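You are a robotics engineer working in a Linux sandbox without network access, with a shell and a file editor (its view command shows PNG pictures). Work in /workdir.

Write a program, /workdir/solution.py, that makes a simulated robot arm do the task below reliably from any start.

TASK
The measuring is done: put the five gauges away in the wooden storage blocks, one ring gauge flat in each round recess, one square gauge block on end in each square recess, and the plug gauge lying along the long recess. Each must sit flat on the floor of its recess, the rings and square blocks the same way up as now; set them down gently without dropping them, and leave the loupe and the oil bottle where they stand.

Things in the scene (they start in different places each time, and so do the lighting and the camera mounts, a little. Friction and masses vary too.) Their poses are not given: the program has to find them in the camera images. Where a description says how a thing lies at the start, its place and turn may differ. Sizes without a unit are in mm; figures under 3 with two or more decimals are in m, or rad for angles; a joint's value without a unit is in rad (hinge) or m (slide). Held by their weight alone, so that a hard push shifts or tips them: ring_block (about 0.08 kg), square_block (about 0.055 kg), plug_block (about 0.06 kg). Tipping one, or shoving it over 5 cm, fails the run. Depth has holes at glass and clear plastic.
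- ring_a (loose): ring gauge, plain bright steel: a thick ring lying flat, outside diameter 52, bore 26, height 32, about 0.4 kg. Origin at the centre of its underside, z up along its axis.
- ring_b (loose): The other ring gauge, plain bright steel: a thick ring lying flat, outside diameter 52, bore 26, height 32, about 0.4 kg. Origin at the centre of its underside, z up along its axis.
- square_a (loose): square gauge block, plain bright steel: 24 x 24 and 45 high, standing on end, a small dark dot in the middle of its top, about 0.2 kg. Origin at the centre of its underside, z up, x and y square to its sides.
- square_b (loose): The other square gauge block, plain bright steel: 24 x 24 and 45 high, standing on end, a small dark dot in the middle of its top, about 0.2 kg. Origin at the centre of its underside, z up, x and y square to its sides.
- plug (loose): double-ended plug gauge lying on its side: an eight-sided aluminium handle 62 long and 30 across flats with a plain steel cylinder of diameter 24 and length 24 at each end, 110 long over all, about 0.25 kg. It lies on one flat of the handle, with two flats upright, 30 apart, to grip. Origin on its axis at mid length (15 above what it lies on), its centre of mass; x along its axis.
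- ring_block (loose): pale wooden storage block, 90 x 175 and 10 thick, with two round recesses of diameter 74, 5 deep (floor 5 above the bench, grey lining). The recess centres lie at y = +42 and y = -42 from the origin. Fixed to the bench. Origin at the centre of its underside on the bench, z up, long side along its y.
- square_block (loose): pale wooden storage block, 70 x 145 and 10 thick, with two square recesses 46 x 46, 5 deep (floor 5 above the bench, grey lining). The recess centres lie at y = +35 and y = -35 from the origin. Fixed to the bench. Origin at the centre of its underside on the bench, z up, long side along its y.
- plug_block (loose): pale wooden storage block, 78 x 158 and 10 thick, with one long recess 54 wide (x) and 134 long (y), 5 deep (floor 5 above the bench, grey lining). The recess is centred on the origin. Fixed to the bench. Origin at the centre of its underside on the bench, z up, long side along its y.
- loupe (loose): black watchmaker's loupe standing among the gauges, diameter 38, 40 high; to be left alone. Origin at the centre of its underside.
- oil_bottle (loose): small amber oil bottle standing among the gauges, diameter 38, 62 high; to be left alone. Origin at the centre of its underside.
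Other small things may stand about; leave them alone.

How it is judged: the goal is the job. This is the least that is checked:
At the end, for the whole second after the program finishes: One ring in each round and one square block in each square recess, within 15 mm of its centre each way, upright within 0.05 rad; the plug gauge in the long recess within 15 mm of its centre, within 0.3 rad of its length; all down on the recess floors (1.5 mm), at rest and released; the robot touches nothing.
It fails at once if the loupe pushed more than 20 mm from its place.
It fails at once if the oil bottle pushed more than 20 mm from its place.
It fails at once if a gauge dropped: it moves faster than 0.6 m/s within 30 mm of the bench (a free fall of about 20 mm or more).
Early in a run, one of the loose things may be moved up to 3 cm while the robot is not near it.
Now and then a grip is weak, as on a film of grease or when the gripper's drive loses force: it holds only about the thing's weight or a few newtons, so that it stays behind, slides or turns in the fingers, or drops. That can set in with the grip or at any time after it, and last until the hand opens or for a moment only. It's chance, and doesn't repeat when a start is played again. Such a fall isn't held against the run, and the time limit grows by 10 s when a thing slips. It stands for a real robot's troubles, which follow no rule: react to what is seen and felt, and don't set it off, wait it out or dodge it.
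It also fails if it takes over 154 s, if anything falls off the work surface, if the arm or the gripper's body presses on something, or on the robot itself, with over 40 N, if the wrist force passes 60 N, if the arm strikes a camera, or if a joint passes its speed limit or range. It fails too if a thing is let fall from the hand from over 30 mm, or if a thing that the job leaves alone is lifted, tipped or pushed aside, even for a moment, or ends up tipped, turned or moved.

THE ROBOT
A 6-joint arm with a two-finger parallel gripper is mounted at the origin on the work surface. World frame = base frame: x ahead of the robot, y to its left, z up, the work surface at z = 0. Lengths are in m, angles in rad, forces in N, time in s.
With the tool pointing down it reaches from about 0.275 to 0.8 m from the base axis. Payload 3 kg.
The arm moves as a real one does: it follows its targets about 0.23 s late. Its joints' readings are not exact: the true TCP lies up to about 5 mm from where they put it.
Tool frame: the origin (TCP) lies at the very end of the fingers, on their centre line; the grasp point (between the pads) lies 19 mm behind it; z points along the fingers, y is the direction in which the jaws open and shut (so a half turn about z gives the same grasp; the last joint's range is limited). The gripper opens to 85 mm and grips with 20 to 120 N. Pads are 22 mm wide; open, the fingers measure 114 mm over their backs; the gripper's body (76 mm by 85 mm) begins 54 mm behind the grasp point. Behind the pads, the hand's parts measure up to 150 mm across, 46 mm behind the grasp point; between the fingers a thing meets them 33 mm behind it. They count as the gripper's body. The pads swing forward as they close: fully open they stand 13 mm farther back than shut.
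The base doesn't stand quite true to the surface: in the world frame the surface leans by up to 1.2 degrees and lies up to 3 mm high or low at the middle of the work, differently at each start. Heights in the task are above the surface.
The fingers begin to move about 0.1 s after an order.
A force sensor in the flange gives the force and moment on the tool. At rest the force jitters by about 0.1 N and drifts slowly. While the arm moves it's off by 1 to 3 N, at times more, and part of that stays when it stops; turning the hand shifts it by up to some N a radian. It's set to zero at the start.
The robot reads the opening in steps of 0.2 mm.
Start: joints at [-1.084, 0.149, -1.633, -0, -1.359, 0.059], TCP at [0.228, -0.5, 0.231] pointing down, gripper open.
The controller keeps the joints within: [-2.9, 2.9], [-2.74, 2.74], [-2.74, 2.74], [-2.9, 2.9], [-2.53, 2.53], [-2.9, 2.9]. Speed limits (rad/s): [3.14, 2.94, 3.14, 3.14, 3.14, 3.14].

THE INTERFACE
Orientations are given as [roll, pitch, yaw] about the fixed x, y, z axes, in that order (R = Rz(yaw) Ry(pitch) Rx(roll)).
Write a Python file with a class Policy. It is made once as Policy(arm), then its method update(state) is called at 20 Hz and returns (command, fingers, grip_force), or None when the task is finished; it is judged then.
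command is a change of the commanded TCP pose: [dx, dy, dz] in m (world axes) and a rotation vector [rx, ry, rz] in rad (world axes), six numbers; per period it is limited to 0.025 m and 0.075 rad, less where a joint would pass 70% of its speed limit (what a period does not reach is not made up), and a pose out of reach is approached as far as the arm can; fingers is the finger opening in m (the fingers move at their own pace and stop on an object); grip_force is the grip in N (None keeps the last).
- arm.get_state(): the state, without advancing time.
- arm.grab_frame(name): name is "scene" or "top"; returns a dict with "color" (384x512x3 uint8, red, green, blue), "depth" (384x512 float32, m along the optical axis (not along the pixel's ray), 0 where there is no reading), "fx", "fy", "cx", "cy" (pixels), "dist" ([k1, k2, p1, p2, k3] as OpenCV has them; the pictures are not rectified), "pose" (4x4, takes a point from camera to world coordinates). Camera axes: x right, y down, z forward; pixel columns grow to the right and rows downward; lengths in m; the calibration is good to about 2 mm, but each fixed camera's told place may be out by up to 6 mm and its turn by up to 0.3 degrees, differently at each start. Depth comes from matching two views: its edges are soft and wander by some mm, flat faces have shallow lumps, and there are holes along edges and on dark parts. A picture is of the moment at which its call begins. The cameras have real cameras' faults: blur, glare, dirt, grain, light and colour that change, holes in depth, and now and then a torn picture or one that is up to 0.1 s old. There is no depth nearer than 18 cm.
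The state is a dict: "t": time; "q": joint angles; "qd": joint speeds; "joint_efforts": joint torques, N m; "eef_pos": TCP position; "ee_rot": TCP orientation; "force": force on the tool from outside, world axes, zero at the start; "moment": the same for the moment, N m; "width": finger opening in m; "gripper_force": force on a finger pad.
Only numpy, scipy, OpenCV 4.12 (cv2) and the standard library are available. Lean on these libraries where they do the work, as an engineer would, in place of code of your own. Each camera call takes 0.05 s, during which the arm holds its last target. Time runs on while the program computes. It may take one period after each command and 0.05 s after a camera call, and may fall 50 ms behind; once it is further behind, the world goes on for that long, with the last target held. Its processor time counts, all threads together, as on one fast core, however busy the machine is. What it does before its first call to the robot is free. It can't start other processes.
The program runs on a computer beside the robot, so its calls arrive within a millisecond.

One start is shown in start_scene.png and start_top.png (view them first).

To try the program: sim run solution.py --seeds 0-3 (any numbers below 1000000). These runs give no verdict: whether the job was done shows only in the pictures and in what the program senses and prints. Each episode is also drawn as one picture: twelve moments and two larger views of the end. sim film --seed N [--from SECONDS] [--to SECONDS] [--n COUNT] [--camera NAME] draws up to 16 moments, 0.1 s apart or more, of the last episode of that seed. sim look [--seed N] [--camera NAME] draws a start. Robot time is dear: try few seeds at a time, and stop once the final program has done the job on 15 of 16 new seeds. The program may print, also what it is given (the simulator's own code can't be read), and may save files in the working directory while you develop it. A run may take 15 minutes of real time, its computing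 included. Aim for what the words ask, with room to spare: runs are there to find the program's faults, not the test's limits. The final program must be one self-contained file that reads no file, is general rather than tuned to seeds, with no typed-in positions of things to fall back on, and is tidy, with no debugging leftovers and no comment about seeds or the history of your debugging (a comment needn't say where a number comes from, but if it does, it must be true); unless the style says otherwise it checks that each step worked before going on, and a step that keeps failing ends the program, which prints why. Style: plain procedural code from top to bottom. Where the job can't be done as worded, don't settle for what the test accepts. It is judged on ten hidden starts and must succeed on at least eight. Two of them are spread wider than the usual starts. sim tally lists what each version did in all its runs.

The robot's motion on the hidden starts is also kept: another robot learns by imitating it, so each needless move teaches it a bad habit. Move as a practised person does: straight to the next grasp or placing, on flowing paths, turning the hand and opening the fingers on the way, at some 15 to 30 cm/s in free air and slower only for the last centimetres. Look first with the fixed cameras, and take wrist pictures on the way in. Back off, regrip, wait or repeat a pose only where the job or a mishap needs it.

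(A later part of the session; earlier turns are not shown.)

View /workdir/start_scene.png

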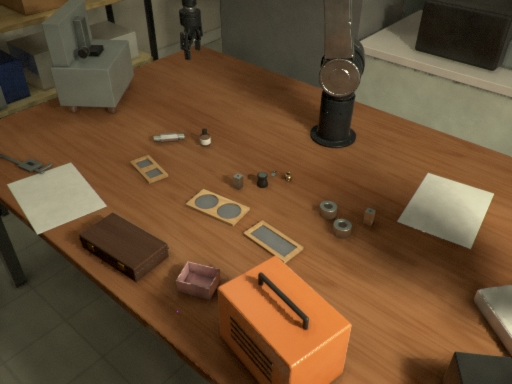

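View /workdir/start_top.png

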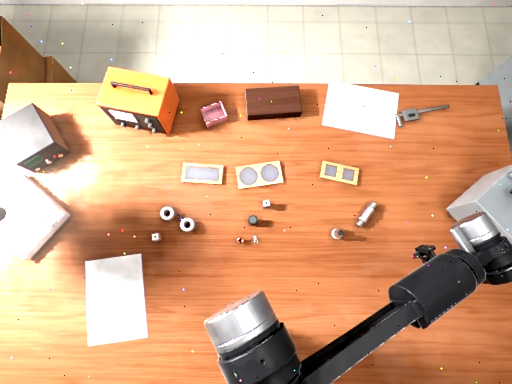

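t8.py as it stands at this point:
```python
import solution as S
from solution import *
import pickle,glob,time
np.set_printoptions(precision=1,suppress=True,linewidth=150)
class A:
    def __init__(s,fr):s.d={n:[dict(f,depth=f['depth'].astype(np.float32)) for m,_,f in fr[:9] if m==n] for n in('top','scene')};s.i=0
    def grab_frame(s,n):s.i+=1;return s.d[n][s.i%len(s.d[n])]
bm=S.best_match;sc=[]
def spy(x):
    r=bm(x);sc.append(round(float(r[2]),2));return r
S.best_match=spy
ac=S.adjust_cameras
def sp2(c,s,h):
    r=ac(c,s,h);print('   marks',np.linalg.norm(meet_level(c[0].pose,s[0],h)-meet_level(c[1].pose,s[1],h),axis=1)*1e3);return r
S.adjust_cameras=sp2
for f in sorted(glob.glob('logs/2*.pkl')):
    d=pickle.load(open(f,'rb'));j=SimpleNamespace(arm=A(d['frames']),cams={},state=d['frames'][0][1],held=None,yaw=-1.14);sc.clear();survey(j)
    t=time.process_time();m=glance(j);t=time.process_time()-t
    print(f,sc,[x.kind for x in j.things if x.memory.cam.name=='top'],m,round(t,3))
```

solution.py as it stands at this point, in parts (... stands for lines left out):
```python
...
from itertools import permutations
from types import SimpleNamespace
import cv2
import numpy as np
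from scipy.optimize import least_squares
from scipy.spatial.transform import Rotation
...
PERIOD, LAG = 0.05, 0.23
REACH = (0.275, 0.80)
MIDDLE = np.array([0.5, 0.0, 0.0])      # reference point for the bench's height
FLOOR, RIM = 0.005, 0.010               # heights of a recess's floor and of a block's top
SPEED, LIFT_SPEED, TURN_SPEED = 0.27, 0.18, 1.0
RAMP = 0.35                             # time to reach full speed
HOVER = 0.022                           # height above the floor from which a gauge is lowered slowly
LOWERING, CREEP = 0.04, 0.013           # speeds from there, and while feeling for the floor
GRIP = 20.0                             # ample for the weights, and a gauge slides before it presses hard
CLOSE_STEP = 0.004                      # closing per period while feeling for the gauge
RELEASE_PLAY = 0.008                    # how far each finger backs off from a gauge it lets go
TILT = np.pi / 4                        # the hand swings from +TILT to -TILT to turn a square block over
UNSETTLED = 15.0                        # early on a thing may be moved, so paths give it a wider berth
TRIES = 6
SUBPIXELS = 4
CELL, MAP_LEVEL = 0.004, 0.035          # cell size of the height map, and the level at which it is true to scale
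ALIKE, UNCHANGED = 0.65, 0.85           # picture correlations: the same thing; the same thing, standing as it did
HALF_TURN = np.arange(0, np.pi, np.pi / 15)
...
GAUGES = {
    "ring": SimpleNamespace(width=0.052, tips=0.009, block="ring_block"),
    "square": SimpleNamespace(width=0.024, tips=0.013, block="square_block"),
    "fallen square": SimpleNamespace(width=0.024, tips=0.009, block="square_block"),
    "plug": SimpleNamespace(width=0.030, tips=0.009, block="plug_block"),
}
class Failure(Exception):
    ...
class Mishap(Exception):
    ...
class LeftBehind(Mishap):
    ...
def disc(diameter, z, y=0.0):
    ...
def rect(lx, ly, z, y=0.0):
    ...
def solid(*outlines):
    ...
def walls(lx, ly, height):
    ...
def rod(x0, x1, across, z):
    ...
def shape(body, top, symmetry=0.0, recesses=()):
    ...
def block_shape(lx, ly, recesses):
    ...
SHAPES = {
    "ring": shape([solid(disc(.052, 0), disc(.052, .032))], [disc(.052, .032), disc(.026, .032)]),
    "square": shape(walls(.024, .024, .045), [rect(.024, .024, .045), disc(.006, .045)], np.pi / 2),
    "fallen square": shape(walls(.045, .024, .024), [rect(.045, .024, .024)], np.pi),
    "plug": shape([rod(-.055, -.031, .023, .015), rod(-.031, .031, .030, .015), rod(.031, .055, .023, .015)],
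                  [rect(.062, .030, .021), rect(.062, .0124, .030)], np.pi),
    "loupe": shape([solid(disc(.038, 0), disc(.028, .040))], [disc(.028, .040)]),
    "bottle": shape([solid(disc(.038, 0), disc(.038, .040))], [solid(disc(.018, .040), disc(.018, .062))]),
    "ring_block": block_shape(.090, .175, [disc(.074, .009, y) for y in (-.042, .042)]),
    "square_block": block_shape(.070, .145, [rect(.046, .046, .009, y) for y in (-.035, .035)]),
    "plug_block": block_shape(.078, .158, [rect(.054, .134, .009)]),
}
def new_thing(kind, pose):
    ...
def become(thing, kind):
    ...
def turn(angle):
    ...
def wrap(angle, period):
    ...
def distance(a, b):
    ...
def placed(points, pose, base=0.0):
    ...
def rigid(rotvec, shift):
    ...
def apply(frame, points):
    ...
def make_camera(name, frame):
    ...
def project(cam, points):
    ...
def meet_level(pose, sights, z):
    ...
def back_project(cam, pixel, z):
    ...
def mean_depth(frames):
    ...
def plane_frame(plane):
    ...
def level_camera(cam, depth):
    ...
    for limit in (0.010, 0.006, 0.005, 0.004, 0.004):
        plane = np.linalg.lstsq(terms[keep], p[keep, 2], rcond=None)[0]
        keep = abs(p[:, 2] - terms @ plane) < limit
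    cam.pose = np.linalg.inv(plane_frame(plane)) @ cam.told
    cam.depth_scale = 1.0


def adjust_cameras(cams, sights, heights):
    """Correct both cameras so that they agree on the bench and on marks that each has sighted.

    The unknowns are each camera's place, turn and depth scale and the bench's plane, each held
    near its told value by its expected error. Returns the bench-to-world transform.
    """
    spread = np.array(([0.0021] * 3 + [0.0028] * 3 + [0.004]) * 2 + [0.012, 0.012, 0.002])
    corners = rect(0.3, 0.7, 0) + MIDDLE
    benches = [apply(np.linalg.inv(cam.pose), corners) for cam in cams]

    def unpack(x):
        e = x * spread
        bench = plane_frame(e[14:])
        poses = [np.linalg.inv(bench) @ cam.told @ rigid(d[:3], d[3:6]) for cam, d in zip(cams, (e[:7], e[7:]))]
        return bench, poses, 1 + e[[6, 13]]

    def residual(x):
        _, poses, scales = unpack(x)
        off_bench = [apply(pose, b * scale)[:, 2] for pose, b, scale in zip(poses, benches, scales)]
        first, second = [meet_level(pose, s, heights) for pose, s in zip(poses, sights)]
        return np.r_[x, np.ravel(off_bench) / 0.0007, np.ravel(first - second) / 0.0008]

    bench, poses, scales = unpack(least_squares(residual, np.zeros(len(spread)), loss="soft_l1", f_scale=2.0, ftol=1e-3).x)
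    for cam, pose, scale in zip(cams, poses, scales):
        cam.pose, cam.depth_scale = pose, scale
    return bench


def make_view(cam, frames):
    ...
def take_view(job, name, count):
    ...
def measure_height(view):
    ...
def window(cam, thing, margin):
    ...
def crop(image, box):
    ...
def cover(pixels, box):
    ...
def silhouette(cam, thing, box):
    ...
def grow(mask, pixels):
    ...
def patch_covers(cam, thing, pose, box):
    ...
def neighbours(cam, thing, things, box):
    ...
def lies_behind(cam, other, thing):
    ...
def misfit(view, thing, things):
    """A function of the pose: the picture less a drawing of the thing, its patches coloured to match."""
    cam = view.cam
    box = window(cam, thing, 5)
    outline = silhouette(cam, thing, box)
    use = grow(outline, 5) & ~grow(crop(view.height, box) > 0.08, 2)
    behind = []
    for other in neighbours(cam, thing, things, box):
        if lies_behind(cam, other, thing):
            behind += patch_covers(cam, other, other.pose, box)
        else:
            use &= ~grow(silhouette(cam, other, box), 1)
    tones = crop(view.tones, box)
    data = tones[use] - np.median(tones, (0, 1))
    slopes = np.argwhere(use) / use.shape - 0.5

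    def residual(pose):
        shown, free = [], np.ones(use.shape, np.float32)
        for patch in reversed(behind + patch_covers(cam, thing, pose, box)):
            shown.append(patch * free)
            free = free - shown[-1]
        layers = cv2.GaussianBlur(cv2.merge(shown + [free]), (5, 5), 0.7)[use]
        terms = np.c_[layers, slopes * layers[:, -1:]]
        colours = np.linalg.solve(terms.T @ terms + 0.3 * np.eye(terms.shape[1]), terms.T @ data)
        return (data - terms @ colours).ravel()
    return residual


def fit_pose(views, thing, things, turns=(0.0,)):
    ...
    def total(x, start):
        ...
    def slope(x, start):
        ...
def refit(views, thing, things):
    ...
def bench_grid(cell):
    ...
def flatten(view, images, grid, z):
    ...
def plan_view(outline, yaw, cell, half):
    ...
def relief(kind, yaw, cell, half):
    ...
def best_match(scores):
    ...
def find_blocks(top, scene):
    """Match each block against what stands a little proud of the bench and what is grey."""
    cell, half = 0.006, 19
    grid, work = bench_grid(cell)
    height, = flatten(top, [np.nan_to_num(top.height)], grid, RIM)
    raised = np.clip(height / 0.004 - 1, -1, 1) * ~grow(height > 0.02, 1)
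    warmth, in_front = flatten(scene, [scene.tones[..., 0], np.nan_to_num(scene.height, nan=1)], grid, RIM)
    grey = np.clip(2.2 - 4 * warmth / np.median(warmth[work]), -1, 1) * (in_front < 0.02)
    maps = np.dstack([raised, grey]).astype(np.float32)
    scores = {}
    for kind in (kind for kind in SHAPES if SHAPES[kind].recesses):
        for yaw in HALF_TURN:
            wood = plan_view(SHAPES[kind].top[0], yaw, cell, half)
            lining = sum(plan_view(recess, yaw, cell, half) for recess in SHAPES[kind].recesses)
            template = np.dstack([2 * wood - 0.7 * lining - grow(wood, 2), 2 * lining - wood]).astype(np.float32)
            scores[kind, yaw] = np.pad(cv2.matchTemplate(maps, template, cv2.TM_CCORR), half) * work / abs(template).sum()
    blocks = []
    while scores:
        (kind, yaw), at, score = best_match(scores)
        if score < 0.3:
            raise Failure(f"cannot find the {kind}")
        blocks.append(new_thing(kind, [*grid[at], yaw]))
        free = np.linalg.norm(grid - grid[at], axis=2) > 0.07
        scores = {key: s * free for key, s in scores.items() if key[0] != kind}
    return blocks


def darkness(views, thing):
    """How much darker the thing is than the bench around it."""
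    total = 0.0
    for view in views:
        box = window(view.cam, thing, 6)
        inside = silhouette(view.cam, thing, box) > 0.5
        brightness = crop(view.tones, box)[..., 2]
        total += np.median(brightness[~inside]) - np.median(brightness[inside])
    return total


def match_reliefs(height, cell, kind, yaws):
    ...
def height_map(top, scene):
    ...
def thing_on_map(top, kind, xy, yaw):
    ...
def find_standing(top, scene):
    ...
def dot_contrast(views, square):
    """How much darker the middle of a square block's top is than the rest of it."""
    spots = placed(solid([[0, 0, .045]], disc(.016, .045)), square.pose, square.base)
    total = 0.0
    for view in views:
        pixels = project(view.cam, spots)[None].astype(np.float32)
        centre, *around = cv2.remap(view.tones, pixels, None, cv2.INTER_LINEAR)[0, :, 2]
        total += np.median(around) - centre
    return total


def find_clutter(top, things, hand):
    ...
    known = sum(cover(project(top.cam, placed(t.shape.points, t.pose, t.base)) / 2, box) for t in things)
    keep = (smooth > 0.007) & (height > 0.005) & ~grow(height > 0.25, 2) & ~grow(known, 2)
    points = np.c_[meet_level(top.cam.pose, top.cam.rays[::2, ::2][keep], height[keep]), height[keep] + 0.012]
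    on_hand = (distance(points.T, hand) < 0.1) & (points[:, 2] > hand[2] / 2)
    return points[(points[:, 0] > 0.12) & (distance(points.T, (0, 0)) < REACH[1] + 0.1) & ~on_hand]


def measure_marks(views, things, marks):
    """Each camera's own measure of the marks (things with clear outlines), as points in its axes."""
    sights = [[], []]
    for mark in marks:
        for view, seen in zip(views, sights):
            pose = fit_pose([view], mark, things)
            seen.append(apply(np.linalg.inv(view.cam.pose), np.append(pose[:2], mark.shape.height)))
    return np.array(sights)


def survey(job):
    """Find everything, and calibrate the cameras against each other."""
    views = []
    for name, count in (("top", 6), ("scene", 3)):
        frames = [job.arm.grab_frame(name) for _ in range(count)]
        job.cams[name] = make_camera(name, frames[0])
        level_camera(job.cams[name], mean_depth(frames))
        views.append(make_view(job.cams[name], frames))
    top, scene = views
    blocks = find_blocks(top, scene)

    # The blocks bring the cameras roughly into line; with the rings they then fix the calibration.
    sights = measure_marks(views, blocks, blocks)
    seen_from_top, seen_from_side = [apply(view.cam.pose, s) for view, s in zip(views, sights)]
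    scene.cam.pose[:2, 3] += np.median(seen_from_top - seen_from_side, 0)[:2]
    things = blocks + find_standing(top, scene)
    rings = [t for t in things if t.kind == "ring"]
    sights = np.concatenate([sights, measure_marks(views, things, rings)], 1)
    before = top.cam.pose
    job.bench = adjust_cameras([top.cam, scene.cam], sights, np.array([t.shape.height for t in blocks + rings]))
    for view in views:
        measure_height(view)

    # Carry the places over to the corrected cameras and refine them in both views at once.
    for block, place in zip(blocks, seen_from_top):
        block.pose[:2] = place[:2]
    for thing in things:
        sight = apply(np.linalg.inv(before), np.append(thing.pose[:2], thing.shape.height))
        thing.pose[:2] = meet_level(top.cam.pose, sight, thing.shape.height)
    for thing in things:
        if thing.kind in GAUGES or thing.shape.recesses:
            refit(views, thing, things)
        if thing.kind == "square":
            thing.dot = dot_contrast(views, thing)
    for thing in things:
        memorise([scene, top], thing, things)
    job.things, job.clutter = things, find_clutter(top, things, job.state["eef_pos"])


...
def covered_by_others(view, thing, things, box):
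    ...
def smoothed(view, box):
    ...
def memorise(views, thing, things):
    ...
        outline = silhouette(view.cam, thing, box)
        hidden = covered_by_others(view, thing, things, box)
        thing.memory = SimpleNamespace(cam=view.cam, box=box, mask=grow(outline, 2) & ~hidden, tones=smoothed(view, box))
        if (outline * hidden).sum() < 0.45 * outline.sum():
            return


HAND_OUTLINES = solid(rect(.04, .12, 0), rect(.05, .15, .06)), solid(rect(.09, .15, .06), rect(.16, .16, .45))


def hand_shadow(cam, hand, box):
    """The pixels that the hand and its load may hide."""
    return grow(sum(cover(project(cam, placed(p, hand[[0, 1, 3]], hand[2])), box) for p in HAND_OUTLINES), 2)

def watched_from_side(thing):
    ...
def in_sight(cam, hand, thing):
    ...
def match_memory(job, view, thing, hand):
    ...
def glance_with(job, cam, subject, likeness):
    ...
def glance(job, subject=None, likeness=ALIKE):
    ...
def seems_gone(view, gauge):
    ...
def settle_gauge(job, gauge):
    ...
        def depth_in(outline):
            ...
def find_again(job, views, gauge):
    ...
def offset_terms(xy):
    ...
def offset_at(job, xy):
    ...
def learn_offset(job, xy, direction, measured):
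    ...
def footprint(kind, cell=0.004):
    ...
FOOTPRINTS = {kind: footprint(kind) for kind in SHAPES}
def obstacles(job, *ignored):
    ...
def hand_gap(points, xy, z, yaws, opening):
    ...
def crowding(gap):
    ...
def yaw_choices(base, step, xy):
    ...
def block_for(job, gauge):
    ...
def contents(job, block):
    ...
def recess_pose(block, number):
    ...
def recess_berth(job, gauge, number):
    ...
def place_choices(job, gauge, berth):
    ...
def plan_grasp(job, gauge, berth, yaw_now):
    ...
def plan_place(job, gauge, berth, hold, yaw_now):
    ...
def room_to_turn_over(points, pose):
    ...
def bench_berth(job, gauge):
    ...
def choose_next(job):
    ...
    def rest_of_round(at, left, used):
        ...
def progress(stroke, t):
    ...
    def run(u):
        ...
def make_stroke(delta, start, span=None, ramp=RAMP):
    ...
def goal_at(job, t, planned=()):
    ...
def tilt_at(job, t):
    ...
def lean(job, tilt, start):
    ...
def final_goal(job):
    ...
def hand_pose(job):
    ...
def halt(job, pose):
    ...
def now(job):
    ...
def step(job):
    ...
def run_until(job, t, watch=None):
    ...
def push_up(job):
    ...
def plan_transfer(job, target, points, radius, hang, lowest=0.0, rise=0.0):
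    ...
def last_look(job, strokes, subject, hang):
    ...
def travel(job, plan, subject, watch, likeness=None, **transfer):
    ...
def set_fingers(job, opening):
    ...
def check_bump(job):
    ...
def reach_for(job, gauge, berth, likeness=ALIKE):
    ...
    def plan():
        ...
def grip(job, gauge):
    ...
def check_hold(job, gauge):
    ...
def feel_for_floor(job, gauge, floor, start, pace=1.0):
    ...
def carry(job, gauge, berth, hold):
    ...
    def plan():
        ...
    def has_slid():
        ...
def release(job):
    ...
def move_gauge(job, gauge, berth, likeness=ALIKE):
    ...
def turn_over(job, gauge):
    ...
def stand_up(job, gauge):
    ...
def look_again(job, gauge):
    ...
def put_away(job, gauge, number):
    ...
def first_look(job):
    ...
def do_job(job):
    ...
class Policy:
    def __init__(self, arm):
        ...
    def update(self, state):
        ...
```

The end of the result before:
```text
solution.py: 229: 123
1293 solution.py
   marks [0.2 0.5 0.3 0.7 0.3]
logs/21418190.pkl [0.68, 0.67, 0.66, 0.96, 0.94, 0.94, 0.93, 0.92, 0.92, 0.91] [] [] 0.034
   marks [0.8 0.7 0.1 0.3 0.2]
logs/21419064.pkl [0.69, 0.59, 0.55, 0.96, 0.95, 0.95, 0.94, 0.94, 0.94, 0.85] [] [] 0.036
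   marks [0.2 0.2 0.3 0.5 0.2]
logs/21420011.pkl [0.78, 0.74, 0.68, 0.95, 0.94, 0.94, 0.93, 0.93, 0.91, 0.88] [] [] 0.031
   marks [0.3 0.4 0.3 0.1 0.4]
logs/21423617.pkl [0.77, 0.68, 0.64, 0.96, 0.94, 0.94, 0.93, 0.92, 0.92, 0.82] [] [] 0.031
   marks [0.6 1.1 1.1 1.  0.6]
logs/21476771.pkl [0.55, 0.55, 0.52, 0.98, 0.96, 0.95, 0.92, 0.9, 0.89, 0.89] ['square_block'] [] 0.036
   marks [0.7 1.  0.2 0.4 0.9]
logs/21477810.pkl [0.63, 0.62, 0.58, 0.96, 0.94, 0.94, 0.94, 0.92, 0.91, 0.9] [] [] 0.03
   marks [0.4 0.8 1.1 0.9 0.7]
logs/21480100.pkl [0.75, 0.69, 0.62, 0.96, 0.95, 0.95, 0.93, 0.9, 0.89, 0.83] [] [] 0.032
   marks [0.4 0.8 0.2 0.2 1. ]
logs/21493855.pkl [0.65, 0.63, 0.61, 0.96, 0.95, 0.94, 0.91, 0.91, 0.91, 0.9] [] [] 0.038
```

```bash
cd /workdir; python3 - <<'E'
s=open('solution.py').read()
def sub(a,b,new):
    global s
    i=s.index(a); j=s.index(b,i) if b else len(s)
    s=s[:i]+new+s[j:]
def rep(a,b):
    global s
    assert a in s,a
    s=s.replace(a,b)
sub("    warmth, in_front = flatten","    maps = np.dstack([raised","""    grey = np.zeros(work.shape)
    for view in (top, scene):                                  # the scene camera's colours win wherever it sees the bench
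        warmth, in_front = flatten(view, [view.tones[..., 0], np.nan_to_num(view.height, nan=1)], grid, RIM)
        grey = np.where(in_front < 0.02, np.clip(2.2 - 4 * warmth / np.median(warmth[work]), -1, 1), grey)
""")
sub('def measure_marks','def survey','''def mostly_hidden(view, thing, things):
    box = window(view.cam, thing, 3)
    outline = silhouette(view.cam, thing, box)
    return (outline * covered_by_others(view, thing, things, box)).sum() >= 0.45 * outline.sum()


def measure_marks(views, things, candidates):
    """Each camera's own sighting of the candidates that both see well.

    Returns rows of (point in the first camera's axes, point in the second's, height).
    """
    marks = []
    for thing in candidates:
        if not any(mostly_hidden(view, thing, things) for view in views):
            z, poses = thing.shape.height, [fit_pose([view], thing, things) for view in views]
            marks.append([apply(np.linalg.inv(view.cam.pose), np.append(pose[:2], z))
                          for view, pose in zip(views, poses)] + [z])
            thing.pose = poses[0]
    if not marks and candidates[0].shape.recesses:
        raise Failure("no block is seen by both cameras")
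    return marks


''')
sub("    sights = measure_marks(views, blocks, blocks)","    for thing in things:\n        sight =","""    marks = measure_marks(views, blocks, blocks)
    if not marks:
        raise Failure("no block is seen by both cameras")
    scene.cam.pose[:2, 3] += np.median([apply(top.cam.pose, a) - apply(scene.cam.pose, b) for a, b, _ in marks], 0)[:2]
    things = blocks + find_standing(top, scene)
    marks += measure_marks(views, things, [t for t in things if t.kind == "ring"])
    before = top.cam.pose
    job.bench = adjust_cameras([top.cam, scene.cam], marks)
    for view in views:
        measure_height(view)

    # Carry the places over to the corrected cameras and refine them in both views at once.
""")
rep('''    if not marks and candidates[0].shape.recesses:
        raise Failure("no block is seen by both cameras")
''','')
rep("def adjust_cameras(cams, sights, heights):","def adjust_cameras(cams, marks):")
rep("    corners = rect(0.3","    *sights, heights = map(np.array, zip(*marks))\n    corners = rect(0.3")
rep('''    bench, poses, scales = unpack(least_squares(residual, np.zeros(len(spread)), loss="soft_l1", f_scale=2.0, ftol=1e-3).x)''','''    fit = least_squares(residual, np.zeros(len(spread)), loss="soft_l1", f_scale=2.0, ftol=1e-3)
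    bench, poses, scales = unpack(fit.x)''')
sub("    for view in views:\n        box = window(view.cam, thing, 3)\n        outline","HAND_OUTLINES =",'''    view = next((view for view in views if not mostly_hidden(view, thing, things)), views[-1])
    box = window(view.cam, thing, 3)
    mask = grow(silhouette(view.cam, thing, box), 2) & ~covered_by_others(view, thing, things, box)
    thing.memory = SimpleNamespace(cam=view.cam, box=box, mask=mask, tones=smoothed(view, box))


''')
rep('''    data = tones[use] - np.median(tones, (0, 1))''','''    use[0, 0] = True                                           # keeps the fit defined when the thing is hidden
    data = tones[use] - np.median(tones, (0, 1))''')
open('solution.py','w').write(s)
E
cat > t9.py <<'E'
import solution as S
from solution import *
import pickle,glob,time,copy
np.set_printoptions(precision=1,suppress=True,linewidth=150)
class A:
    def __init__(s,fr):s.d={n:[dict(f,color=f['color'].copy(),depth=f['depth'].astype(np.float32)) for m,_,f in fr[:9] if m==n] for n in('top','scene')};s.i=0
    def grab_frame(s,n):s.i+=1;return s.d[n][s.i%len(s.d[n])]
for f in sorted(glob.glob('logs/2*.pkl')):
    d=pickle.load(open(f,'rb'));mk=lambda a:SimpleNamespace(arm=a,cams={},state=d['frames'][0][1],held=None,yaw=-1.14)
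    j=mk(A(d['frames']));survey(j);o=[]
    for b in j.things[:3]:
        a=A(d['frames']);box=window(j.cams['scene'],b,3)
        for fr in a.d['scene']:crop(fr['color'],box)[:]=(220,110,50);crop(fr['depth'],box)[:]-=.25
        k=mk(a)
        try:survey(k)
        except Failure as e:o.append(str(e));continue
        o.append('%s %.1f'%(b.kind[:4],1e3*max(min(distance(t.pose,u.pose) for u in k.things if u.kind==t.kind) for t in j.things)))
    print(f,o)
E
OMP_NUM_THREADS=1 python3 t9.py; grep -c '^def ' solution.py; grep '^def ' solution.py | cut -d'(' -f1 | sort | uniq -d; sed -n '1,/^def progress/p' solution.py | head -c 29000
```

```text
logs/21418190.pkl ['ring 0.5', 'plug 0.5', 'squa 0.6']
logs/21419064.pkl ['squa 1.0', 'plug 1.5', 'ring 0.5']
logs/21420011.pkl ['squa 0.2', 'ring 0.2', 'plug 0.2']
logs/21423617.pkl ['squa 0.3', 'plug 0.3', 'ring 0.6']
logs/21476771.pkl ['squa 433.8', 'ring 0.8', 'plug 1.3']
logs/21477810.pkl ['ring 0.8', 'plug 0.6', 'squa 0.8']
logs/21480100.pkl ['squa 0.4', 'ring 0.9', 'plug 1.4']
logs/21493855.pkl ['ring 0.3', 'squa 0.3', 'plug 0.3']
113
"""Put two ring gauges, two square gauge blocks and a plug gauge away in their storage blocks.

The job is written top to bottom as generators: each `yield` hands one 20 Hz command to the arm.
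Places are in the bench frame (the world frame tilted onto the measured bench, z = 0 on its surface).
A thing's pose is (x, y, yaw) and the hand's pose is (x, y, z, yaw).
"""
from itertools import permutations
from types import SimpleNamespace

import cv2
import numpy as np
from scipy.optimize import least_squares
from scipy.spatial.transform import Rotation

cv2.setNumThreads(1)

PERIOD, LAG = 0.05, 0.23
REACH = (0.275, 0.80)
MIDDLE = np.array([0.5, 0.0, 0.0])      # reference point for the bench's height
FLOOR, RIM = 0.005, 0.010               # heights of a recess's floor and of a block's top
SPEED, LIFT_SPEED, TURN_SPEED = 0.27, 0.18, 1.0
RAMP = 0.35                             # time to reach full speed
HOVER = 0.022                           # height above the floor from which a gauge is lowered slowly
LOWERING, CREEP = 0.04, 0.013           # speeds from there, and while feeling for the floor
GRIP = 20.0                             # ample for the weights, and a gauge slides before it presses hard
CLOSE_STEP = 0.004                      # closing per period while feeling for the gauge
RELEASE_PLAY = 0.008                    # how far each finger backs off from a gauge it lets go
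TILT = np.pi / 4                        # the hand swings from +TILT to -TILT to turn a square block over
UNSETTLED = 15.0                        # early on a thing may be moved, so paths give it a wider berth
TRIES = 6
SUBPIXELS = 4
CELL, MAP_LEVEL = 0.004, 0.035          # cell size of the height map, and the level at which it is true to scale
ALIKE, UNCHANGED = 0.65, 0.85           # picture correlations: the same thing; the same thing, standing as it did
HALF_TURN = np.arange(0, np.pi, np.pi / 15)

# Width between the pads, height of the finger tips above the gauge's underside, block it belongs in.
GAUGES = {
    "ring": SimpleNamespace(width=0.052, tips=0.009, block="ring_block"),
    "square": SimpleNamespace(width=0.024, tips=0.013, block="square_block"),
    "fallen square": SimpleNamespace(width=0.024, tips=0.009, block="square_block"),
    "plug": SimpleNamespace(width=0.030, tips=0.009, block="plug_block"),
}


class Failure(Exception):
    """The job cannot go on."""


class Mishap(Exception):
    """A step went wrong; the gauge must be found again."""


class LeftBehind(Mishap):
    """The grip failed while the gauge was still at its place."""


# ---------------------------------------------------------------- shapes

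def disc(diameter, z, y=0.0):
    a = np.linspace(0, 2 * np.pi, 20, endpoint=False)
    return np.c_[diameter / 2 * np.cos(a), y + diameter / 2 * np.sin(a), np.full(20, z)]


def rect(lx, ly, z, y=0.0):
    return np.array([[-lx, -ly, 0], [lx, -ly, 0], [lx, ly, 0], [-lx, ly, 0]]) / 2 + [0, y, z]


def solid(*outlines):
    return np.vstack(outlines)


def walls(lx, ly, height):
    low, high = rect(lx, ly, 0), rect(lx, ly, height)
    return [solid(low[[i - 1, i]], high[[i - 1, i]]) for i in range(4)]


def rod(x0, x1, across, z):
    a = np.pi / 8 + np.arange(8) * np.pi / 4
    r = across / 2 / np.cos(np.pi / 8)
    return solid(*[np.c_[np.full(8, x), r * np.cos(a), z + r * np.sin(a)] for x in (x0, x1)])


def shape(body, top, symmetry=0.0, recesses=()):
    """Convex patches of even colour: `body` is drawn from far to near, then `top` in order."""
    points = solid(*body, *top)
    return SimpleNamespace(body=body, top=top, symmetry=symmetry, recesses=recesses, points=points,
                           height=points[:, 2].max(), radius=np.hypot(*points.T[:2]).max())


def block_shape(lx, ly, recesses):
    return shape([solid(rect(lx, ly, 0), rect(lx, ly, RIM))], [rect(lx, ly, RIM), *recesses], np.pi, recesses)


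SHAPES = {
    "ring": shape([solid(disc(.052, 0), disc(.052, .032))], [disc(.052, .032), disc(.026, .032)]),
    "square": shape(walls(.024, .024, .045), [rect(.024, .024, .045), disc(.006, .045)], np.pi / 2),
    "fallen square": shape(walls(.045, .024, .024), [rect(.045, .024, .024)], np.pi),
    "plug": shape([rod(-.055, -.031, .023, .015), rod(-.031, .031, .030, .015), rod(.031, .055, .023, .015)],
                  [rect(.062, .030, .021), rect(.062, .0124, .030)], np.pi),
    "loupe": shape([solid(disc(.038, 0), disc(.028, .040))], [disc(.028, .040)]),
    "bottle": shape([solid(disc(.038, 0), disc(.038, .040))], [solid(disc(.018, .040), disc(.018, .062))]),
    "ring_block": block_shape(.090, .175, [disc(.074, .009, y) for y in (-.042, .042)]),
    "square_block": block_shape(.070, .145, [rect(.046, .046, .009, y) for y in (-.035, .035)]),
    "plug_block": block_shape(.078, .158, [rect(.054, .134, .009)]),
}


def new_thing(kind, pose):
    """A thing on the bench.

    `base` is the height of its underside and `home` the number of the recess a gauge sits in. It is `settled`
    once seen after the time when things get moved. `heading` is the way a gauge was last carried.
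    """
    return SimpleNamespace(kind=kind, shape=SHAPES[kind], pose=np.array(pose, float), base=0.0, home=None,
                           memory=None, settled=False, inverted=False, heading=np.zeros(2))


def become(thing, kind):
    thing.kind, thing.shape = kind, SHAPES[kind]


def turn(angle):
    c, s = np.cos(angle), np.sin(angle)
    return np.array([[c, -s, 0], [s, c, 0], [0, 0, 1]])


def wrap(angle, period):
    return (angle + period / 2) % period - period / 2


def distance(a, b):
    return np.hypot(a[0] - b[0], a[1] - b[1])


def placed(points, pose, base=0.0):
    return points @ turn(pose[2]).T + [pose[0], pose[1], base]


def rigid(rotvec, shift):
    frame = np.eye(4)
    frame[:3, :3], frame[:3, 3] = Rotation.from_rotvec(rotvec).as_matrix(), shift
    return frame


def apply(frame, points):
    return points @ frame[:3, :3].T + frame[:3, 3]


# ---------------------------------------------------------------- cameras

def make_camera(name, frame):
    matrix = np.array([[frame["fx"], 0, frame["cx"]], [0, frame["fy"], frame["cy"]], [0, 0, 1]])
    dist = np.asarray(frame["dist"], float)
    rays, _ = cv2.initInverseRectificationMap(matrix, dist, None, np.eye(3), frame["depth"].shape[::-1], cv2.CV_32FC2)
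    rays = np.dstack([rays, np.ones(rays.shape[:2], np.float32)])
    told = np.array(frame["pose"], float)
    return SimpleNamespace(name=name, matrix=matrix, dist=dist, rays=rays, told=told, pose=told)


def project(cam, points):
    """Pixels of points; spelt out because cv2.projectPoints is slowed by its Jacobians."""
    p = (points - cam.pose[:3, 3]) @ cam.pose[:3, :3]
    x, y = p[..., 0] / p[..., 2], p[..., 1] / p[..., 2]
    k1, k2, p1, p2, k3 = cam.dist
    r2 = x * x + y * y
    radial = 1 + r2 * (k1 + r2 * (k2 + r2 * k3))
    u = x * radial + 2 * p1 * x * y + p2 * (r2 + 2 * x * x)
    v = y * radial + 2 * p2 * x * y + p1 * (r2 + 2 * y * y)
    return np.stack([u * cam.matrix[0, 0] + cam.matrix[0, 2], v * cam.matrix[1, 1] + cam.matrix[1, 2]], -1)


def meet_level(pose, sights, z):
    """Where lines of sight (camera axes) of a camera at `pose` cross the height z."""
    rays = sights @ pose[:3, :3].T
    return pose[:2, 3] + rays[..., :2] * ((z - pose[2, 3]) / rays[..., 2])[..., None]


def back_project(cam, pixel, z):
    sight = cv2.undistortPoints(np.array([[pixel]], float), cam.matrix, cam.dist)[0, 0]
    return meet_level(cam.pose, np.append(sight, 1), z)


def mean_depth(frames):
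    depths = np.array([f["depth"] for f in frames])
    count = (depths > 0).sum(0, dtype=np.float32)
    return np.where(count >= len(frames) / 3, depths.sum(0) / np.maximum(count, 1), np.float32(np.nan))


def plane_frame(plane):
    """Bench-to-world transform for a plane given as (slope in x, slope in y, height at MIDDLE)."""
    return rigid([plane[1], -plane[0], 0], MIDDLE + [0, 0, plane[2]]) @ rigid(np.zeros(3), -MIDDLE)


def level_camera(cam, depth):
    """Fit the bench in the camera's depth and express the camera's pose relative to it."""
    p = apply(cam.told, (cam.rays[::3, ::3] * depth[::3, ::3, None]).reshape(-1, 3))
    p = p[(p[:, 0] > 0.2) & (np.hypot(p[:, 0], p[:, 1]) < REACH[1]) & (abs(p[:, 2]) < 0.03)]
    terms = np.c_[p[:, :2] - MIDDLE[:2], np.ones(len(p))]
    keep = np.ones(len(p), bool)
    for limit in (0.010, 0.006, 0.005, 0.004, 0.004):
        plane = np.linalg.lstsq(terms[keep], p[keep, 2], rcond=None)[0]
        keep = abs(p[:, 2] - terms @ plane) < limit
    cam.pose = np.linalg.inv(plane_frame(plane)) @ cam.told
    cam.depth_scale = 1.0


def adjust_cameras(cams, marks):
    """Correct both cameras so that they agree on the bench and on marks that each has sighted.

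    The unknowns are each camera's place, turn and depth scale and the bench's plane, each held
    near its told value by its expected error. Returns the bench-to-world transform.
    """
    spread = np.array(([0.0021] * 3 + [0.0028] * 3 + [0.004]) * 2 + [0.012, 0.012, 0.002])
    *sights, heights = map(np.array, zip(*marks))
    corners = rect(0.3, 0.7, 0) + MIDDLE
    benches = [apply(np.linalg.inv(cam.pose), corners) for cam in cams]

    def unpack(x):
        e = x * spread
        bench = plane_frame(e[14:])
        poses = [np.linalg.inv(bench) @ cam.told @ rigid(d[:3], d[3:6]) for cam, d in zip(cams, (e[:7], e[7:]))]
        return bench, poses, 1 + e[[6, 13]]

    def residual(x):
        _, poses, scales = unpack(x)
        off_bench = [apply(pose, b * scale)[:, 2] for pose, b, scale in zip(poses, benches, scales)]
        first, second = [meet_level(pose, s, heights) for pose, s in zip(poses, sights)]
        return np.r_[x, np.ravel(off_bench) / 0.0007, np.ravel(first - second) / 0.0008]

    fit = least_squares(residual, np.zeros(len(spread)), loss="soft_l1", f_scale=2.0, ftol=1e-3)
    bench, poses, scales = unpack(fit.x)
    for cam, pose, scale in zip(cams, poses, scales):
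        cam.pose, cam.depth_scale = pose, scale
    return bench


def make_view(cam, frames):
    """Pictures merged into `tones` (warmth, greenness, brightness: all logarithmic) and `height`."""
    colors = [f["color"] for f in frames]
    if len(colors) > 2:
        color = np.sum(colors, 0, dtype=np.float32) - np.max(colors, 0) - np.min(colors, 0)
        color /= len(colors) - 2
    else:
        color = np.mean(colors, 0, dtype=np.float32)
    tones = cv2.transform(cv2.log(color + 30), np.float32([[1, 0, -1], [-1, 2, -1], [.22, .22, .22]]))
    view = SimpleNamespace(cam=cam, tones=tones, depth=mean_depth(frames))
    measure_height(view)
    return view


def take_view(job, name, count):
    return make_view(job.cams[name], [job.arm.grab_frame(name) for _ in range(count)])


def measure_height(view):
    cam = view.cam
    rise = cam.rays @ (cam.pose[2, :3] * cam.depth_scale).astype(np.float32)
    view.height = rise * view.depth + np.float32(cam.pose[2, 3])


# ---------------------------------------------------------------- fitting outlines to pictures

def window(cam, thing, margin):
    """Corners (low, high) of the part of the picture that holds the thing."""
    pixels = project(cam, placed(thing.shape.points, thing.pose, thing.base))
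    size = np.array(cam.rays.shape[1::-1])
    low = np.clip(pixels.min(0) - margin, 0, size - 2).astype(int)
    return low, np.clip(pixels.max(0) + margin + 2, low + 2, size).astype(int)


def crop(image, box):
    return image[box[0][1]:box[1][1], box[0][0]:box[1][0]]


def cover(pixels, box):
    """The share of each pixel in the box that lies within the convex hull of `pixels`."""
    w, h = box[1] - box[0]
    canvas = np.zeros((h * SUBPIXELS, w * SUBPIXELS), np.uint8)
    corners = np.rint(((pixels - box[0] + 0.5) * SUBPIXELS - 0.5) * 16).astype(np.int32)
    cv2.fillConvexPoly(canvas, cv2.convexHull(corners), 255, cv2.LINE_8, 4)
    return cv2.resize(canvas, (w, h), interpolation=cv2.INTER_AREA) * np.float32(1 / 255)


def silhouette(cam, thing, box):
    return cover(project(cam, placed(thing.shape.points, thing.pose, thing.base)), box)


def grow(mask, pixels):
    return cv2.dilate((mask > 0.2).astype(np.uint8), np.ones((2 * pixels + 1,) * 2, np.uint8)) > 0


def patch_covers(cam, thing, pose, box):
    body, top = thing.shape.body, thing.shape.top
    ends = np.cumsum([0] + [len(p) for p in body + top])
    points = placed(thing.shape.points, pose, thing.base)
    pixels = project(cam, points)
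    order = sorted(range(len(body)), key=lambda i: -distance(points[ends[i]:ends[i + 1]].mean(0), cam.pose[:2, 3]))
    return [cover(pixels[ends[i]:ends[i + 1]], box) for i in order + list(range(len(body), len(ends) - 1))]


def neighbours(cam, thing, things, box):
    near = [t for t in things if t is not thing and distance(t.pose, thing.pose) < 0.22]
    windows = [window(cam, t, 1) for t in near]
    return [t for t, (low, high) in zip(near, windows) if (low < box[1]).all() and (high > box[0]).all()]


def lies_behind(cam, other, thing):
    if other.shape.recesses or thing.shape.recesses:
        return bool(other.shape.recesses)
    return distance(other.pose, cam.pose[:2, 3]) > distance(thing.pose, cam.pose[:2, 3])


def misfit(view, thing, things):
    """A function of the pose: the picture less a drawing of the thing, its patches coloured to match."""
    cam = view.cam
    box = window(cam, thing, 5)
    outline = silhouette(cam, thing, box)
    use = grow(outline, 5) & ~grow(crop(view.height, box) > 0.08, 2)
    behind = []
    for other in neighbours(cam, thing, things, box):
        if lies_behind(cam, other, thing):
            behind += patch_covers(cam, other, other.pose, box)
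        else:
            use &= ~grow(silhouette(cam, other, box), 1)
    tones = crop(view.tones, box)
    use[0, 0] = True                                           # keeps the fit defined when the thing is hidden
    data = tones[use] - np.median(tones, (0, 1))
    slopes = np.argwhere(use) / use.shape - 0.5

    def residual(pose):
        shown, free = [], np.ones(use.shape, np.float32)
        for patch in reversed(behind + patch_covers(cam, thing, pose, box)):
            shown.append(patch * free)
            free = free - shown[-1]
        layers = cv2.GaussianBlur(cv2.merge(shown + [free]), (5, 5), 0.7)[use]
        terms = np.c_[layers, slopes * layers[:, -1:]]
        colours = np.linalg.solve(terms.T @ terms + 0.3 * np.eye(terms.shape[1]), terms.T @ data)
        return (data - terms @ colours).ravel()
    return residual


def fit_pose(views, thing, things, turns=(0.0,)):
    """The pose near the present one that best explains the views, starting from each of `turns`."""
    residuals = [misfit(view, thing, things) for view in views]
    unit = np.diag([0.001, 0.001, 0.001 / thing.shape.radius])[:3 if thing.shape.symmetry else 2]

    def total(x, start):
        return np.concatenate([residual(start + x @ unit) for residual in residuals])

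    def slope(x, start):
        return np.transpose([total(x + d, start) - total(x - d, start) for d in np.eye(len(x))]) / 2

    fits = []
    for start in [thing.pose + [0, 0, t] for t in turns]:
        fit = least_squares(total, np.zeros(len(unit)), slope, args=(start,), x_scale=4.0,
                            loss="soft_l1", f_scale=0.15, max_nfev=5, ftol=3e-3)
        fits.append((fit.cost, start + fit.x @ unit))
    return min(fits, key=lambda f: f[0])[1]


def refit(views, thing, things):
    thing.pose = fit_pose(views, thing, things, (0, np.pi / 6, -np.pi / 6) if thing.kind == "square" else (0,))


# ---------------------------------------------------------------- finding things

def bench_grid(cell):
    """Places on the bench, and which of them the arm can reach."""
    grid = np.dstack(np.meshgrid(np.arange(0.1, 0.9, cell), np.arange(-0.75, 0.75, cell)))
    radius = np.linalg.norm(grid, axis=2)
    return grid, (radius > REACH[0] - 0.01) & (radius < REACH[1] + 0.01)


def flatten(view, images, grid, z):
    """The images as they lie on the grid at height z."""
    pixels = project(view.cam, np.dstack([grid, np.full(grid.shape[:2], z)])).astype(np.float32)
    return [cv2.remap(image, pixels, None, cv2.INTER_LINEAR, borderMode=cv2.BORDER_REPLICATE) for image in images]


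def plan_view(outline, yaw, cell, half):
    return cover(placed(outline, (0, 0, yaw))[:, :2] / cell, (np.full(2, -half), np.full(2, half + 1)))


def relief(kind, yaw, cell, half):
    s = SHAPES[kind]
    return np.max([plan_view(p, yaw, cell, half) * np.float32(p[:, 2].max()) for p in s.body + s.top], 0)


def best_match(scores):
    key = max(scores, key=lambda k: scores[k].max())
    at = np.unravel_index(scores[key].argmax(), scores[key].shape)
    return key, at, scores[key][at]


def find_blocks(top, scene):
    """Match each block against what stands a little proud of the bench and what is grey."""
    cell, half = 0.006, 19
    grid, work = bench_grid(cell)
    height, = flatten(top, [np.nan_to_num(top.height)], grid, RIM)
    raised = np.clip(height / 0.004 - 1, -1, 1) * ~grow(height > 0.02, 1)
    grey = np.zeros(work.shape)
    for view in (top, scene):                                  # the scene camera's colours win wherever it sees the bench
        warmth, in_front = flatten(view, [view.tones[..., 0], np.nan_to_num(view.height, nan=1)], grid, RIM)
        grey = np.where(in_front < 0.02, np.clip(2.2 - 4 * warmth / np.median(warmth[work]), -1, 1), grey)
    maps = np.dstack([raised, grey]).astype(np.float32)
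    scores = {}
    for kind in (kind for kind in SHAPES if SHAPES[kind].recesses):
        for yaw in HALF_TURN:
            wood = plan_view(SHAPES[kind].top[0], yaw, cell, half)
            lining = sum(plan_view(recess, yaw, cell, half) for recess in SHAPES[kind].recesses)
            template = np.dstack([2 * wood - 0.7 * lining - grow(wood, 2), 2 * lining - wood]).astype(np.float32)
            scores[kind, yaw] = np.pad(cv2.matchTemplate(maps, template, cv2.TM_CCORR), half) * work / abs(template).sum()
    blocks = []
    while scores:
        (kind, yaw), at, score = best_match(scores)
        if score < 0.3:
            raise Failure(f"cannot find the {kind}")
        blocks.append(new_thing(kind, [*grid[at], yaw]))
        free = np.linalg.norm(grid - grid[at], axis=2) > 0.07
        scores = {key: s * free for key, s in scores.items() if key[0] != kind}
    return blocks


def darkness(views, thing):
    """How much darker the thing is than the bench around it."""
    total = 0.0
    for view in views:
        box = window(view.cam, thing, 6)
        inside = silhouette(view.cam, thing, box) > 0.5
        brightness = crop(view.tones, box)[..., 2]
        total += np.median(brightness[~inside]) - np.median(brightness[inside])
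    return total


def match_reliefs(height, cell, kind, yaws):
    """For each yaw, a map of how well the heights match the thing: 1 is a perfect match."""
    half, maps = int(SHAPES[kind].radius / cell) + 4, {}
    for yaw in yaws:
        template = relief(kind, yaw, cell, half)
        if kind == "ring":
            template *= 1 - 0.8 * plan_view(SHAPES[kind].top[-1], yaw, cell, half)
        template = cv2.GaussianBlur(template, (0, 0), 1.0)
        gain = (2 * cv2.matchTemplate(height, template, cv2.TM_CCORR)
                - cv2.matchTemplate(height ** 2, grow(template / 0.02, 1).astype(np.float32), cv2.TM_CCORR))
        maps[kind, yaw] = np.pad(gain / (template ** 2).sum(), half)
    return maps


def height_map(top, scene):
    """Heights seen from above on a grid, and the places where the scene camera also sees something stand."""
    grid, work = bench_grid(CELL)
    height, = flatten(top, [np.nan_to_num(top.height, nan=0.03)], grid, MAP_LEVEL)     # dark parts and glass leave holes
    from_side, = flatten(scene, [np.nan_to_num(scene.height, nan=1)], grid, 0.02)
    return grid, height, work & grow(from_side > 0.013, 2)


def thing_on_map(top, kind, xy, yaw):
    pixel = project(top.cam, np.append(xy, MAP_LEVEL))
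    return new_thing(kind, [*back_project(top.cam, pixel, 0.85 * SHAPES[kind].height), yaw])


def find_standing(top, scene):
    """Find the gauges, the loupe and the bottle by their heights."""
    grid, height, work = height_map(top, scene)
    groups = {"ring": "ring", "plug": "plug", "square": "post", "loupe": "post"}
    wanted, things, posts, scores = {"ring": 2, "plug": 1, "post": 4}, [], [], {}
    for kind in groups:
        scores.update(match_reliefs(height, CELL, kind, HALF_TURN if kind == "plug" else [0]))
    free = work
    while any(wanted.values()):
        scores = {key: s * free for key, s in scores.items() if wanted[groups[key[0]]]}
        (kind, yaw), at, score = best_match(scores)
        if score < 0.7:
            raise Failure("cannot find all the gauges, the loupe and the bottle")
        local = (grid - grid[at]) @ turn(yaw)[:2, :2]
        gap = np.hypot(np.maximum(abs(local[..., 0]) - (0.04 if kind == "plug" else 0), 0), local[..., 1])
        if groups[kind] == "post":
            posts.append((height[gap < 0.015].max(), thing_on_map(top, "loupe", grid[at], 0)))
        else:
            things.append(thing_on_map(top, kind, grid[at], yaw))
        wanted[groups[kind]] -= 1
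        free = gap > (0.036 if kind == "ring" else 0.026)
    # Of the four upright posts the tallest is the bottle, and the darkest of the rest is the loupe.
    *rest, bottle = [thing for _, thing in sorted(posts, key=lambda p: p[0])]
    rest.sort(key=lambda thing: darkness((top, scene), thing))
    return things + [new_thing(kind, thing.pose)
                     for kind, thing in zip(("square", "square", "loupe", "bottle"), rest + [bottle])]


def dot_contrast(views, square):
    """How much darker the middle of a square block's top is than the rest of it."""
    spots = placed(solid([[0, 0, .045]], disc(.016, .045)), square.pose, square.base)
    total = 0.0
    for view in views:
        pixels = project(view.cam, spots)[None].astype(np.float32)
        centre, *around = cv2.remap(view.tones, pixels, None, cv2.INTER_LINEAR)[0, :, 2]
        total += np.median(around) - centre
    return total


def find_clutter(top, things, hand):
    """Points (x, y, height) on whatever else stands near the work."""
    height = top.height[::2, ::2]
    smooth = cv2.blur(np.nan_to_num(top.height), (3, 3))[::2, ::2]
    box = (np.zeros(2, int), np.array(height.shape[::-1]))
    known = sum(cover(project(top.cam, placed(t.shape.points, t.pose, t.base)) / 2, box) for t in things)
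    keep = (smooth > 0.007) & (height > 0.005) & ~grow(height > 0.25, 2) & ~grow(known, 2)
    points = np.c_[meet_level(top.cam.pose, top.cam.rays[::2, ::2][keep], height[keep]), height[keep] + 0.012]
    on_hand = (distance(points.T, hand) < 0.1) & (points[:, 2] > hand[2] / 2)
    return points[(points[:, 0] > 0.12) & (distance(points.T, (0, 0)) < REACH[1] + 0.1) & ~on_hand]


def mostly_hidden(view, thing, things):
    box = window(view.cam, thing, 3)
    outline = silhouette(view.cam, thing, box)
    return (outline * covered_by_others(view, thing, things, box)).sum() >= 0.45 * outline.sum()


def measure_marks(views, things, candidates):
    """Each camera's own sighting of the candidates that both see well.

    Returns rows of (point in the first camera's axes, point in the second's, height).
    """
    marks = []
    for thing in candidates:
        if not any(mostly_hidden(view, thing, things) for view in views):
            z, poses = thing.shape.height, [fit_pose([view], thing, things) for view in views]
            marks.append([apply(np.linalg.inv(view.cam.pose), np.append(pose[:2], z))
                          for view, pose in zip(views, poses)] + [z])
            thing.pose = poses[0]
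    return marks


def survey(job):
    """Find everything, and calibrate the cameras against each other."""
    views = []
    for name, count in (("top", 6), ("scene", 3)):
        frames = [job.arm.grab_frame(name) for _ in range(count)]
        job.cams[name] = make_camera(name, frames[0])
        level_camera(job.cams[name], mean_depth(frames))
        views.append(make_view(job.cams[name], frames))
    top, scene = views
    blocks = find_blocks(top, scene)

    # The blocks bring the cameras roughly into line; with the rings they then fix the calibration.
    marks = measure_marks(views, blocks, blocks)
    if not marks:
        raise Failure("no block is seen by both cameras")
    scene.cam.pose[:2, 3] += np.median([apply(top.cam.pose, a) - apply(scene.cam.pose, b) for a, b, _ in marks], 0)[:2]
    things = blocks + find_standing(top, scene)
    marks += measure_marks(views, things, [t for t in things if t.kind == "ring"])
    before = top.cam.pose
    job.bench = adjust_cameras([top.cam, scene.cam], marks)
    for view in views:
        measure_height(view)

    # Carry the places over to the corrected cameras and refine them in both views at once.
    for thing in things:
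        sight = apply(np.linalg.inv(before), np.append(thing.pose[:2], thing.shape.height))
        thing.pose[:2] = meet_level(top.cam.pose, sight, thing.shape.height)
    for thing in things:
        if thing.kind in GAUGES or thing.shape.recesses:
            refit(views, thing, things)
        if thing.kind == "square":
            thing.dot = dot_contrast(views, thing)
    for thing in things:
        memorise([scene, top], thing, things)
    job.things, job.clutter = things, find_clutter(top, things, job.state["eef_pos"])


# ---------------------------------------------------------------- keeping track of things

def covered_by_others(view, thing, things, box):
    """The pixels in which something else may be in front of the thing."""
    cam = view.cam
    own = silhouette(cam, thing, box) > 0.5
    mask = grow(crop(view.height, box) > 0.09, 2)
    for other in neighbours(cam, thing, things, box):
        if not other.shape.recesses:
            covered = grow(silhouette(cam, other, box), 1)
            mask |= covered & ~own if lies_behind(cam, other, thing) else covered
    return mask


def smoothed(view, box):
    return cv2.GaussianBlur(crop(view.tones, box), (3, 3), 0.6)


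def memorise(views, thing, things):
    """Keep the thing's look, to notice if it moves: in the first of the views that shows most of it."""
    view = next((view for view in views if not mostly_hidden(view, thing, things)), views[-1])
    box = window(view.cam, thing, 3)
    mask = grow(silhouette(view.cam, thing, box), 2) & ~covered_by_others(view, thing, things, box)
    thing.memory = SimpleNamespace(cam=view.cam, box=box, mask=mask, tones=smoothed(view, box))


HAND_OUTLINES = solid(rect(.04, .12, 0), rect(.05, .15, .06)), solid(rect(.09, .15, .06), rect(.16, .16, .45))


def hand_shadow(cam, hand, box):
    """The pixels that the hand and its load may hide."""
    return grow(sum(cover(project(cam, placed(p, hand[[0, 1, 3]], hand[2])), box) for p in HAND_OUTLINES), 2)


def watched_from_side(thing):
    return thing.memory is not None and thing.memory.cam.name == "scene"


def in_sight(cam, hand, thing):
    box = window(cam, thing, 3)
    outline = silhouette(cam, thing, box) > 0.5
    return hand_shadow(cam, hand, box)[outline].mean() < (0.4 if thing.shape.recesses else 0.1)


def match_memory(job, view, thing, hand):
    """How many pixels the thing has moved since it was memorised, and how alike it still looks (1 at best)."""
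    cam, memory = view.cam, thing.memory
    mask = memory.mask & ~hand_shadow(cam, hand, memory.box)
    if thing.shape.recesses or cam.name == "top":
        mask &= ~covered_by_others(view, thing, job.things, memory.box)
    if mask.sum() <= 0.35 * memory.mask.sum():
        return np.zeros(2), 0.0
    for reach, good in ((1, 0.9), (15, -1.0)):
        box = (np.maximum(memory.box[0] - reach, 0), memory.box[1] + reach)
        match = cv2.matchTemplate(smoothed(view, box), memory.tones, cv2.TM_CCOEFF_NORMED, mask=mask.astype(np.uint8))
        _, best, _, at = cv2.minMaxLoc(np.nan_to_num(match, posinf=0, neginf=0))
        x, y = memory.box[0] - box[0]
        if match[y, x] > max(best - 0.03, good):
            return np.zeros(2), best
    return np.array(at) - [x, y], best


def glance_with(job, cam, subject, likeness):
    hand = hand_pose(job)
    doubtful = [t for t in job.things if t.memory and t.memory.cam is cam and t is not job.held
                and (t is subject or in_sight(cam, hand, t))]
    for _ in range(2):                                         # the second picture rules out a torn one
        if not doubtful:
            return []
        view = take_view(job, cam.name, 1)
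        moved, missing = [], []
        for thing in doubtful:
            shift, alike = match_memory(job, view, thing, hand)
            thing.settled |= alike > ALIKE and job.state["t"] > UNSETTLED
            if thing is subject and alike < likeness:
                missing.append(thing)
            elif alike > ALIKE and abs(shift).max() > (1 if contents(job,
```

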